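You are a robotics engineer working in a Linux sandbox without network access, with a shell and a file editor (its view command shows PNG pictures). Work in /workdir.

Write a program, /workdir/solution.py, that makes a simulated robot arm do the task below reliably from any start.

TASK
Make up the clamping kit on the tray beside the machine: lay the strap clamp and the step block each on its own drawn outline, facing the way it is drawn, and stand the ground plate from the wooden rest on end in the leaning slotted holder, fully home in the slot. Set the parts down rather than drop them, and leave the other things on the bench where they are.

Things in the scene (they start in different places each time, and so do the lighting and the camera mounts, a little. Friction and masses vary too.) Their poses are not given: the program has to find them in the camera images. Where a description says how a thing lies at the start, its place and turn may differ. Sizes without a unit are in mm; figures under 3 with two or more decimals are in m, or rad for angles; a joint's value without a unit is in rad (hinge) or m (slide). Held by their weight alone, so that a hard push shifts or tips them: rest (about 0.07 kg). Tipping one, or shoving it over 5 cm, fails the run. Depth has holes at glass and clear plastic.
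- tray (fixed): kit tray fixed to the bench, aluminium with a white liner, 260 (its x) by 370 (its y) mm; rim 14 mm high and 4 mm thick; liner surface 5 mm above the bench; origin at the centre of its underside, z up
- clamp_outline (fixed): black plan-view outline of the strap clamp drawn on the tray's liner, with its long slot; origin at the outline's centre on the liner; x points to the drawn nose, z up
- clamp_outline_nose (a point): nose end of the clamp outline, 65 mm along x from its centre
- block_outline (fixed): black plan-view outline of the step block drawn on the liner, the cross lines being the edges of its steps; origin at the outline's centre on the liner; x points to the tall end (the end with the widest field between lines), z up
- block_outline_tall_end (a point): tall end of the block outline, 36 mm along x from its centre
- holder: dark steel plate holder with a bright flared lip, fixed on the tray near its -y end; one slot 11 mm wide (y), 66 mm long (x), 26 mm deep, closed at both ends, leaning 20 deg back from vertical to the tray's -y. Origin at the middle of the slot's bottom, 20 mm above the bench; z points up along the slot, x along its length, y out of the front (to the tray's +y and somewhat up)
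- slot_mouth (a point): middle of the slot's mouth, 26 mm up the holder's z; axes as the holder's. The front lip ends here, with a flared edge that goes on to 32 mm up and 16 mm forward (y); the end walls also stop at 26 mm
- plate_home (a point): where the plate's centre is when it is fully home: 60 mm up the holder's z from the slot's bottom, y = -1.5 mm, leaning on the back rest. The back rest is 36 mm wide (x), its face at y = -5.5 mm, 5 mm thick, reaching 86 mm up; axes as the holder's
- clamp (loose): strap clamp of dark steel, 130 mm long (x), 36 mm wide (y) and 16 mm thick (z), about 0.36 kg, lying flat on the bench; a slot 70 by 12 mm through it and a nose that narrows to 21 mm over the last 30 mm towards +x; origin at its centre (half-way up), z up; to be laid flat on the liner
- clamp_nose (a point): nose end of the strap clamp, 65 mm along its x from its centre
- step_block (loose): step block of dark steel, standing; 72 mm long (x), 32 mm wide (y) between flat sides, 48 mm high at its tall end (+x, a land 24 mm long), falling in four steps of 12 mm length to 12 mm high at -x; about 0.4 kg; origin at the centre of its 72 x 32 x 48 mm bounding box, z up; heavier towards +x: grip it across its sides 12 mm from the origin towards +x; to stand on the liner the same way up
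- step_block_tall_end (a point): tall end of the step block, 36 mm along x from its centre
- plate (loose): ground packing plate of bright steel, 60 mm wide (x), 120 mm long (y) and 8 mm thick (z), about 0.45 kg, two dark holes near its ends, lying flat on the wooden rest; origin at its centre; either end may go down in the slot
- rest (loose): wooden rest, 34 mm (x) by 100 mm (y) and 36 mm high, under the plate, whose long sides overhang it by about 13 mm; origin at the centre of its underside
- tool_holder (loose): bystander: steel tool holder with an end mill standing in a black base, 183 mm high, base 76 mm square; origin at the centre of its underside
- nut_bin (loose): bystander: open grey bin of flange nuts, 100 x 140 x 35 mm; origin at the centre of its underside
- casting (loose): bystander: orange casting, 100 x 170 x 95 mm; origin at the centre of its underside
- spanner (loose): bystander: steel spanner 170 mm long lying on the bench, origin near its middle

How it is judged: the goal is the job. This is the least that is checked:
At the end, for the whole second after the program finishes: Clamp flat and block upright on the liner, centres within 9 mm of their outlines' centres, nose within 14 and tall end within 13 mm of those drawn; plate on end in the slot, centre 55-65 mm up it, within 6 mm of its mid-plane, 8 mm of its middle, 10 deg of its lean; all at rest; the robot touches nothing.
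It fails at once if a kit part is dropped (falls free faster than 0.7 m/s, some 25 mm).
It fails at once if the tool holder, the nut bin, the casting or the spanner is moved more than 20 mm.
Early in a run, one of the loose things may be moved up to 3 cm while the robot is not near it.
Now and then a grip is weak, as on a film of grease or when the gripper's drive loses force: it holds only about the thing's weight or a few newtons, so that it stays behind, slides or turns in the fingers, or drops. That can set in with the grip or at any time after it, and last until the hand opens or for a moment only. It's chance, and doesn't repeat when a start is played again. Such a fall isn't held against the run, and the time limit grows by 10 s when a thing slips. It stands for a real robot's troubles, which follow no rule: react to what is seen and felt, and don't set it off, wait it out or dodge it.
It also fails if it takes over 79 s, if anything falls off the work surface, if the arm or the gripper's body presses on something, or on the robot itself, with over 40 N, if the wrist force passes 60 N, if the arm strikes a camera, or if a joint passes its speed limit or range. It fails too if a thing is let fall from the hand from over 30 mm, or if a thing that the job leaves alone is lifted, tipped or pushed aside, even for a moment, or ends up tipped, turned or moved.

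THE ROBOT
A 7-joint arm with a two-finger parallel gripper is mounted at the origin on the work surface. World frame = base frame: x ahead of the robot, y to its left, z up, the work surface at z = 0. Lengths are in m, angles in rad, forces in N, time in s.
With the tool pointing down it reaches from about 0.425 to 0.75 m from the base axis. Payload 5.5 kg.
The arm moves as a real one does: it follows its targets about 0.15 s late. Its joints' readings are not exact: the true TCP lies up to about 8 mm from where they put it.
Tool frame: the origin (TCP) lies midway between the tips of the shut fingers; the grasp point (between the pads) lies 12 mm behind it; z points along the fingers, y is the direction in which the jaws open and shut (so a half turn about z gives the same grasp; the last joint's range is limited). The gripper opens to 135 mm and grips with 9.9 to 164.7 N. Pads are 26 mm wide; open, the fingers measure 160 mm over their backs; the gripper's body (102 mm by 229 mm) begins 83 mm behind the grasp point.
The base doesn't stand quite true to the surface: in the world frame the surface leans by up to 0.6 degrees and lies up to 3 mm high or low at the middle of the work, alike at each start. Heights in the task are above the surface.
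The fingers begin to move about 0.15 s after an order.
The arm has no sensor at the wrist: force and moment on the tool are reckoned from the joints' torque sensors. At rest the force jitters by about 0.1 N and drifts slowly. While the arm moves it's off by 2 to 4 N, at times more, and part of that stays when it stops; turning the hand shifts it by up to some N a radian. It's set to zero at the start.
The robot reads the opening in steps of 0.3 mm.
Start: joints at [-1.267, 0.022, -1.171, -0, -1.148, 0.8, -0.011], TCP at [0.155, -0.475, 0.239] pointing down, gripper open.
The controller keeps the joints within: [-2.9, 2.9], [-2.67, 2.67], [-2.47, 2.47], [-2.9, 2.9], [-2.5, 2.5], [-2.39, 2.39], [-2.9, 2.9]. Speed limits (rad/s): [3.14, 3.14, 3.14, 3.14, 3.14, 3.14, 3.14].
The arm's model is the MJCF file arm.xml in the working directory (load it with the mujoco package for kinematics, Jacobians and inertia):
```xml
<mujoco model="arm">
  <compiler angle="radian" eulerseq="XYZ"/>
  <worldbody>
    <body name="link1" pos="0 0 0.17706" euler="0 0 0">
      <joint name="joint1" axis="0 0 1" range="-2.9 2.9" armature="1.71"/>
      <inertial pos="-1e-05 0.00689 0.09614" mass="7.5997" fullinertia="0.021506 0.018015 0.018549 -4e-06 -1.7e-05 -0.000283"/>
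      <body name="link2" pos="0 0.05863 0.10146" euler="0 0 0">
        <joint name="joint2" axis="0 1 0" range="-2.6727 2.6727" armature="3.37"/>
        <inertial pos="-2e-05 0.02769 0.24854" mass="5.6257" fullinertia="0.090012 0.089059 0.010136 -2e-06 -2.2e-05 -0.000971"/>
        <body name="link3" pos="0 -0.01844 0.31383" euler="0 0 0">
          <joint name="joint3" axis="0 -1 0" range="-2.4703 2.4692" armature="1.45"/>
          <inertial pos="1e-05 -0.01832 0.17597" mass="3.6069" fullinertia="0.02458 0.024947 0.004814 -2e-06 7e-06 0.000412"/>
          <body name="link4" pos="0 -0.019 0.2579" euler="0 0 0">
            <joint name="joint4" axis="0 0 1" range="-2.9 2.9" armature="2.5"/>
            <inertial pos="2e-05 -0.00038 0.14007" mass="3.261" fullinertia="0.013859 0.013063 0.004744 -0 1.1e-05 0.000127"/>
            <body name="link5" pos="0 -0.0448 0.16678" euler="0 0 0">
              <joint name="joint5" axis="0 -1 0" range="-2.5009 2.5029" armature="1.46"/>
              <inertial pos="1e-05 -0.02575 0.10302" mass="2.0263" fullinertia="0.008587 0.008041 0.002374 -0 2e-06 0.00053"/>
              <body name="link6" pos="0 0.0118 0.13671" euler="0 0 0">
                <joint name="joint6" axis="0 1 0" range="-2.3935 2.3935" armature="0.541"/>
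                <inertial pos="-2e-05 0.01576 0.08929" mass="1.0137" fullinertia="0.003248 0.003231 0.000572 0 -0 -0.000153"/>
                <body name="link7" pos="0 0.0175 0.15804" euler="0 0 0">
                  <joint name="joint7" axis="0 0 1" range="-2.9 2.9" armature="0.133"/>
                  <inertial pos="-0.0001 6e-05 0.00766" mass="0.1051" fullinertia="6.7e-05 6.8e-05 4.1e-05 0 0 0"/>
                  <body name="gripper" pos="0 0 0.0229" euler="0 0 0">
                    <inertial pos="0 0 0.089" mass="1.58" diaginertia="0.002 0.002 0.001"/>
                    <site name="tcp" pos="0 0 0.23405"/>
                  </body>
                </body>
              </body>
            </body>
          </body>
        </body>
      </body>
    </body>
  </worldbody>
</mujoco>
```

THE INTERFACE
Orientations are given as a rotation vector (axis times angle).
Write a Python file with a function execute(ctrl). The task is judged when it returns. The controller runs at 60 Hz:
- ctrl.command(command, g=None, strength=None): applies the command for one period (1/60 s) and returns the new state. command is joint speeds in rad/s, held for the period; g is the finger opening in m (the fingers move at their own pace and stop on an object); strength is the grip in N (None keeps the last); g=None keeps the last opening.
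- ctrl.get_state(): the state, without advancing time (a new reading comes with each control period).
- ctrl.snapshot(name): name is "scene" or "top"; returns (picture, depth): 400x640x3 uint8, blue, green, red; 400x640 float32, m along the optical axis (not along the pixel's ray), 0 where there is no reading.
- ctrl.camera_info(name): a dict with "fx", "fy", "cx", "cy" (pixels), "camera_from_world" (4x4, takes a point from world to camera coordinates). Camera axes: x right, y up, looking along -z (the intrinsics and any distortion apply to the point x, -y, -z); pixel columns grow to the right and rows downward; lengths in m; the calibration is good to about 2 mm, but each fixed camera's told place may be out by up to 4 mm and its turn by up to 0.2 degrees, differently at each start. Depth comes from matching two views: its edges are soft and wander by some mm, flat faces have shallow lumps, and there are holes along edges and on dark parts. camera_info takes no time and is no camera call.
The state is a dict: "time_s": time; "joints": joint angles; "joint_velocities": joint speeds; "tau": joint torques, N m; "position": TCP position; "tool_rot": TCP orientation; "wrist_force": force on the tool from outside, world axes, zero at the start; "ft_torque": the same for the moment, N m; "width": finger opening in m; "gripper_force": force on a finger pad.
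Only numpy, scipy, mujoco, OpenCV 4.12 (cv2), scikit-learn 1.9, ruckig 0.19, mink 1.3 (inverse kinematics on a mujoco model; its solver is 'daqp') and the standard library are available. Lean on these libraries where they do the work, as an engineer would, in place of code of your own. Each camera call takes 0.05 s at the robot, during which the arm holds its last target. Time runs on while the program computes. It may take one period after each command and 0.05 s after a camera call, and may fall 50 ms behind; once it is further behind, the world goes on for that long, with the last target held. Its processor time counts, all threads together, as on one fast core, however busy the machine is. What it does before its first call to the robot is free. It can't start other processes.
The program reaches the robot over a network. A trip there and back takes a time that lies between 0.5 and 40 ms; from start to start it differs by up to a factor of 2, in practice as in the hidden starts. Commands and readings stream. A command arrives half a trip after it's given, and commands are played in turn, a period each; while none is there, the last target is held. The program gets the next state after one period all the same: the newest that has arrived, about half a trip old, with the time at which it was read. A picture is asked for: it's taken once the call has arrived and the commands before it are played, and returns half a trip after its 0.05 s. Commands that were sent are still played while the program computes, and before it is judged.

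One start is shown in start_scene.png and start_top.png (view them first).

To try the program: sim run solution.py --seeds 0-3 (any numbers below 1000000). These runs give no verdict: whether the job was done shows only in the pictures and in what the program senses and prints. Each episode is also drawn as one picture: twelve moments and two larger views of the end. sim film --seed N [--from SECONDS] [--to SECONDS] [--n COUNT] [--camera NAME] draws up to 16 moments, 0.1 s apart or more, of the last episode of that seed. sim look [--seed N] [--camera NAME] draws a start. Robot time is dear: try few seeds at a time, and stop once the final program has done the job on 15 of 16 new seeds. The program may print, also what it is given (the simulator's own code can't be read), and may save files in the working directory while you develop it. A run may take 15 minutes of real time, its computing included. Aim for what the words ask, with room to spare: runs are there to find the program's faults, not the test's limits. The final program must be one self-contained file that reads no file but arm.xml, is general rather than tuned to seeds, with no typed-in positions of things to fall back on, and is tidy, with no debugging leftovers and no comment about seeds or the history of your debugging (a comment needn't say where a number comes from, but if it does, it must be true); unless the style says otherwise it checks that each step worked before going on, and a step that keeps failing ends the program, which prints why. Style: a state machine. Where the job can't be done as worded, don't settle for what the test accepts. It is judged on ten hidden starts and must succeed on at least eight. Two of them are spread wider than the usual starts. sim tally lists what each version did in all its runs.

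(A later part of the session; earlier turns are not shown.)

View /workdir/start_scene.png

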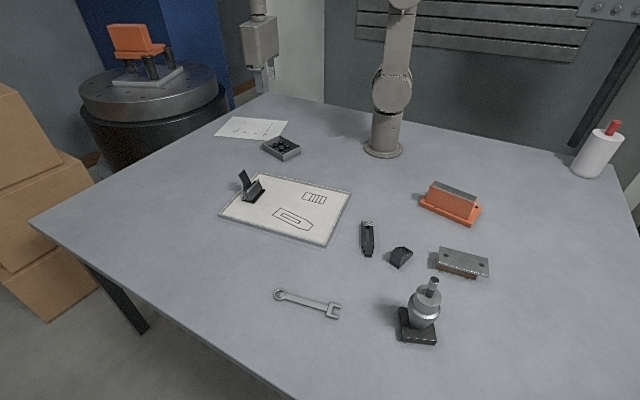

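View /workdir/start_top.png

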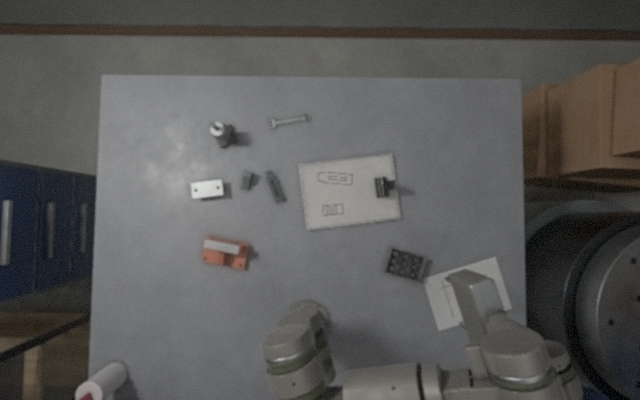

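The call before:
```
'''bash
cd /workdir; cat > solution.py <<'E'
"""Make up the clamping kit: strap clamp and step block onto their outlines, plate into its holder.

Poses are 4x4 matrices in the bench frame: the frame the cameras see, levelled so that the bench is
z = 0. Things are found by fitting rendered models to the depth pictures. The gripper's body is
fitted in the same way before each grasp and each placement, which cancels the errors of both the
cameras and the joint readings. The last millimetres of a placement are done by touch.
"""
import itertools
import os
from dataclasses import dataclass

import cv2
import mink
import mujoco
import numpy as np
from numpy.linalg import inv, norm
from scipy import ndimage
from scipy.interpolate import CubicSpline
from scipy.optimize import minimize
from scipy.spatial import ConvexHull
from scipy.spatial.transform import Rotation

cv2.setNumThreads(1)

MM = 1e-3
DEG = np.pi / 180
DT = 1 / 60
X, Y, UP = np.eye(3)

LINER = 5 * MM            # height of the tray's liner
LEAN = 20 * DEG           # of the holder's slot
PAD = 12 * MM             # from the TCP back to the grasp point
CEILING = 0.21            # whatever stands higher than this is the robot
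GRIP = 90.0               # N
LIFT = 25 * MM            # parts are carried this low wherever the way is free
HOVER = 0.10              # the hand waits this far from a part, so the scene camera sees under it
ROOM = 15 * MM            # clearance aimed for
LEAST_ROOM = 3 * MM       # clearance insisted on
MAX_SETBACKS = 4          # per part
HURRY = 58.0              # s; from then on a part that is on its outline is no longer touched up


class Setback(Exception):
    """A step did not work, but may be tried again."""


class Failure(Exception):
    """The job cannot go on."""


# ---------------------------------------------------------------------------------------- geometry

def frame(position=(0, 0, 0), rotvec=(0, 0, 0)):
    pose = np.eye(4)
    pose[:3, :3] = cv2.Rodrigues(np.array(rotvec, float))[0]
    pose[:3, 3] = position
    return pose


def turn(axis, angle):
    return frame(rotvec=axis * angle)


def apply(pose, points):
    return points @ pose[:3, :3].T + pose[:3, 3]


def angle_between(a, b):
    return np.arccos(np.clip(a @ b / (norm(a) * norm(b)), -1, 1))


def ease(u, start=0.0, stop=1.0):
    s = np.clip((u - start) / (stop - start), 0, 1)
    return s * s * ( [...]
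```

```text
0 t 0.44 3950 holder [   0.  -124.1   20. ] 0.92 [(([61.1, 73.3]), (96.1)), (([-58.2,  72.7]), (-103.0))]
    plate [383.3 377.5] 4.0 agree 0.96 t 0.20 (([383.1, 380.6,  28.4]), (15.0), (0.26), 90, ([13.9, 35.1]))
    clamp [440.4 216.5] 70.3 agree 0.95 t 0.08 (([440.4, 216.5,   4. ]), (0.0), (0.0), 66, ([34.6, 40. ]))
    step block [534.5 109.8] -88.1 agree 0.96 t 0.08 (([534.8,  99.8,  26. ]), (0.0), (0.0), 62, ([40., 40.]))
1 t 0.45 4111 holder [   0.7 -123.7   20. ] 0.91 [(([61. , 41.7]), (88.1)), (([-62.3,  54.8]), (-88.8))]
    plate [533.2 412.7] 12.0 agree 0.92 t 0.07 (([532.1, 417.7,  29.1]), (25.0), (0.41), 90, ([40., 40.]))
    clamp [566. 205.] 17.7 agree 0.93 t 0.09 (([566., 205.,   4.]), (0.0), (0.0), 66, ([40., 40.]))
    step block [381.7 213. ] -27.3 agree 0.98 t 0.09 (([390.6, 208.4,  26. ]), (0.0), (0.0), 62, ([40., 40.]))
2 t 0.44 4042 holder [  -0.8 -124.6   20. ] 0.92 [(([57.9, 63.3]), (78.7)), (([-60.6,  65.7]), (-99.2))]
    plate [446.3 284.6] 171.7 agree 0.95 t 0.06 (([447. , 289.6,  29.1]), (25.0), (0.42), 90, ([16.9, 40. ]))
    clamp [557.5 111.3] 89.7 agree 0.96 t 0.07 (([557.5, 111.3,   4. ]), (0.0), (0.0), 66, ([40., 40.]))
    step block [670.1 200.6] -55.1 agree 0.96 t 0.08 (([675.8, 192.4,  26. ]), (0.0), (0.0), 62, ([40., 40.]))
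3 t 0.46 3919 holder [   1.  -123.2   20. ] 0.91 [(([62.8, 45.2]), (81.5)), (([-64.8,  55.6]), (-89.3))]
    plate [581.5 364.6] -171.1 agree 0.92 t 0.46 (([580. , 374.4,  29.1]), (25.0), (-0.42), 90, ([16.4, 40. ]))
    clamp [597.6 232. ] 31.3 agree 0.93 t 0.08 (([597.6, 232. ,   4. ]), (0.0), (0.0), 66, ([28.7, 40. ]))
    step block [481.5 157.9] -90.6 agree 0.97 t 0.12 (([481.4, 147.9,  26. ]), (0.0), (0.0), 62, ([38., 40.]))
4 t 0.44 3939 holder [   1.6 -124.6   20. ] 0.93 [(([63.6, 59.8]), (82.2)), (([-60.7,  52.9]), (-90.1))]
    plate [452.4 418.1] 179.4 agree 0.96 t 0.12 (([452.4, 421.2,  28.4]), (15.0), (0.26), 90, ([15., 40.]))
    clamp [489.3 229.3] 77.4 agree 0.95 t 0.17 (([490.2, 233.3,   8.4]), (20.0), (0.33), 66, ([14.9, 40. ]))
    step block [626.  94.] -19.2 agree 0.96 t 0.07 (([635.4,  90.7,  26. ]), (0.0), (0.0), 62, ([20.5, 40. ]))
5 t 0.45 3943 holder [   0.8 -123.7   20. ] 0.88 [(([-65.9,  53.8]), (78.6)), (([55.3, 75.2]), (-96.9))]
    plate [454.4 331. ] -172.8 agree 0.91 t 0.16 (([454. , 334. ,  28.4]), (15.0), (0.26), 90, ([16., 40.]))
    clamp [654.5  81. ] 41.3 agree 0.99 t 0.07 (([654.5,  81. ,   4. ]), (0.0), (0.0), 66, ([40., 40.]))
    step block [533.  193.3] -40.6 agree 0.94 t 0.08 (([540.6, 186.8,  26. ]), (0.0), (0.0), 62, ([40., 40.]))
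6 t 0.45 3994 holder [  -0.5 -125.3   20. ] 0.89 [(([-56.5,  62.2]), (85.9)), (([62.2, 44.4]), (-80.8))]
    plate [458.6 317.2] 5.8 agree 0.93 t 0.12 (([458.2, 321.3,  28.7]), (20.0), (0.34), 90, ([14.8, 40. ]))
    clamp [605.   63.7] -4.6 agree 0.94 t 0.09 (([605. ,  63.7,   4. ]), (0.0), (0.0), 66, ([32.4, 40. ]))
    step block [637.7 237.1] -26.0 agree 0.97 t 0.17 (([649.5, 231.3,  26.4]), (15.0), (-0.11), 62, ([15.5, 40. ]))
7 t 0.46 4147 holder [   1.1 -125.4   20. ] 0.9 [(([63.9, 55.9]), (98.5)), (([-62.7,  70.4]), (-95.8))]
    plate [506.6 369.6] -12.3 agree 0.92 t 0.10 (([507.5, 373.6,  28.7]), (20.0), (0.33), 90, ([17.1, 40. ]))
    clamp [441.1  95.9] 63.7 agree 0.95 t 0.07 (([441.1,  95.9,   4. ]), (0.0), (0.0), 66, ([40., 40.]))
    step block [589.6 119.3] -79.3 agree 0.96 t 0.08 (([591.5, 109.5,  26. ]), (0.0), (0.0), 62, ([40., 40.]))
8 t 0.46 4128 holder [   1.2 -123.8   20. ] 0.89 [(([-57.3,  54.2]), (87.4)), (([56.3, 57.1]), (-95.8))]
    plate [439.7 395. ] 167.9 agree 0.90 t 0.14 (([440.3, 398. ,  28.4]), (15.0), (0.25), 90, ([16.1, 40. ]))
    clamp [477.8 194.6] 25.1 agree 0.92 t 0.07 (([477.8, 194.6,   4. ]), (0.0), (0.0), 66, ([39.1, 40. ]))
    step block [678.6  42.2] -22.1 agree 0.90 t 0.07 (([687.9,  38.5,  26. ]), (0.0), (0.0), 62, ([40., 40.]))
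9 t 0.44 3941 holder [  -0.1 -123.7   20. ] 0.92 [(([-58.5,  72.6]), (101.0)), (([55.7, 55.5]), (-101.3))]
    plate [471.  306.3] -165.9 agree 0.92 t 0.09 (([469.8, 311.3,  29.1]), (25.0), (0.41), 90, ([19.4, 40. ]))
    clamp [549.1 197.6] 45.5 agree 0.94 t 0.10 (([549.1, 197.6,   4. ]), (0.0), (0.0), 66, ([22.6, 40. ]))
    step block [532.8  57.8] -57.5 agree 0.94 t 0.08 (([538.2,  49.4,  26. ]), (0.0), (0.0), 62, ([40., 40.]))
10 t 0.45 3984 holder [  -0.8 -124.1   20. ] 0.94 [(([59.8, 73.7]), (99.0)), (([-61. ,  45.4]), (-94.4))]
    plate [444.  401.3] -1.4 agree 0.92 t 0.16 (([444.1, 404.4,  28.4]), (15.0), (0.26), 90, ([14.5, 40. ]))
    clamp [553.8 233.3] 38.1 agree 0.93 t 0.08 (([553.8, 233.3,   4. ]), (0.0), (0.0), 66, ([24.9, 40. ]))
    step block [639.9 187.6] -56.9 agree 0.95 t 0.09 (([645.4, 179.2,  26. ]), (0.0), (0.0), 62, ([40., 40.]))
11 t 0.45 3842 holder [  -0.  -124.6   20. ] 0.94 [(([-64.3,  73.1]), (80.6)), (([64.9, 62.4]), (-90.1))]
    plate [409.1 221.8] -2.0 agree 0.95 t 0.10 (([409.3, 226.9,  29.1]), (25.0), (0.42), 90, ([37.1, 40. ]))
    clamp [415.9  82.3] 40.2 agree 0.97 t 0.08 (([415.9,  82.3,   4. ]), (0.0), (0.0), 66, ([39.9, 40. ]))
    step block [630.4  59. ] -11.3 agree 0.99 t 0.07 (([640.2,  57. ,  26. ]), (0.0), (0.0), 62, ([40., 40.]))
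0 t 0.01 [0.5 1.2 8.2] 0.96 scene [1.8 1.9 6.8] 6dof [-1.6  3.4  8.5] [11.5 10.2 -4.8]
1 t 0.01 [ 0.2 -0.7  8.2] 0.92 scene [ 0.4 -0.6  7.9] 6dof [0.1 0.6 8.2] [ 7.   0.9 -4.6]
2 t 0.01 [ 1.  -0.3  8.5] 0.91 scene [ 0.9 -0.2  8.1] 6dof [1.1 0.1 8.5] [ 2.1 -1.1 -4.2]
3 t 0.01 [-0.1 -0.6  9.9] 0.94 scene [-0.1 -0.7  9.7] 6dof [ 1.7  0.7 10. ] [ 7.1 -9.8 -4.8]
4 t 0.01 [-0.  -1.7 10.9] 0.87 scene [-0.1 -1.6 10.7] 6dof [ 0.7 -1.6 10.8] [-0.1 -3.6 -2.6]
5 t 0.01 [ 0.8 -1.2 10.8] 0.88 scene [ 0.5 -1.1 10.6] 6dof [ 0.3 -0.  10.8] [ 4.5  1.2 -6.4]
6 t 0.01 [ 0.1 -0.3  8.1] 0.93 scene [-0.3  0.   8. ] 6dof [ 0.2 -0.2  7.9] [-0.4 -6.9 -7.6]
```

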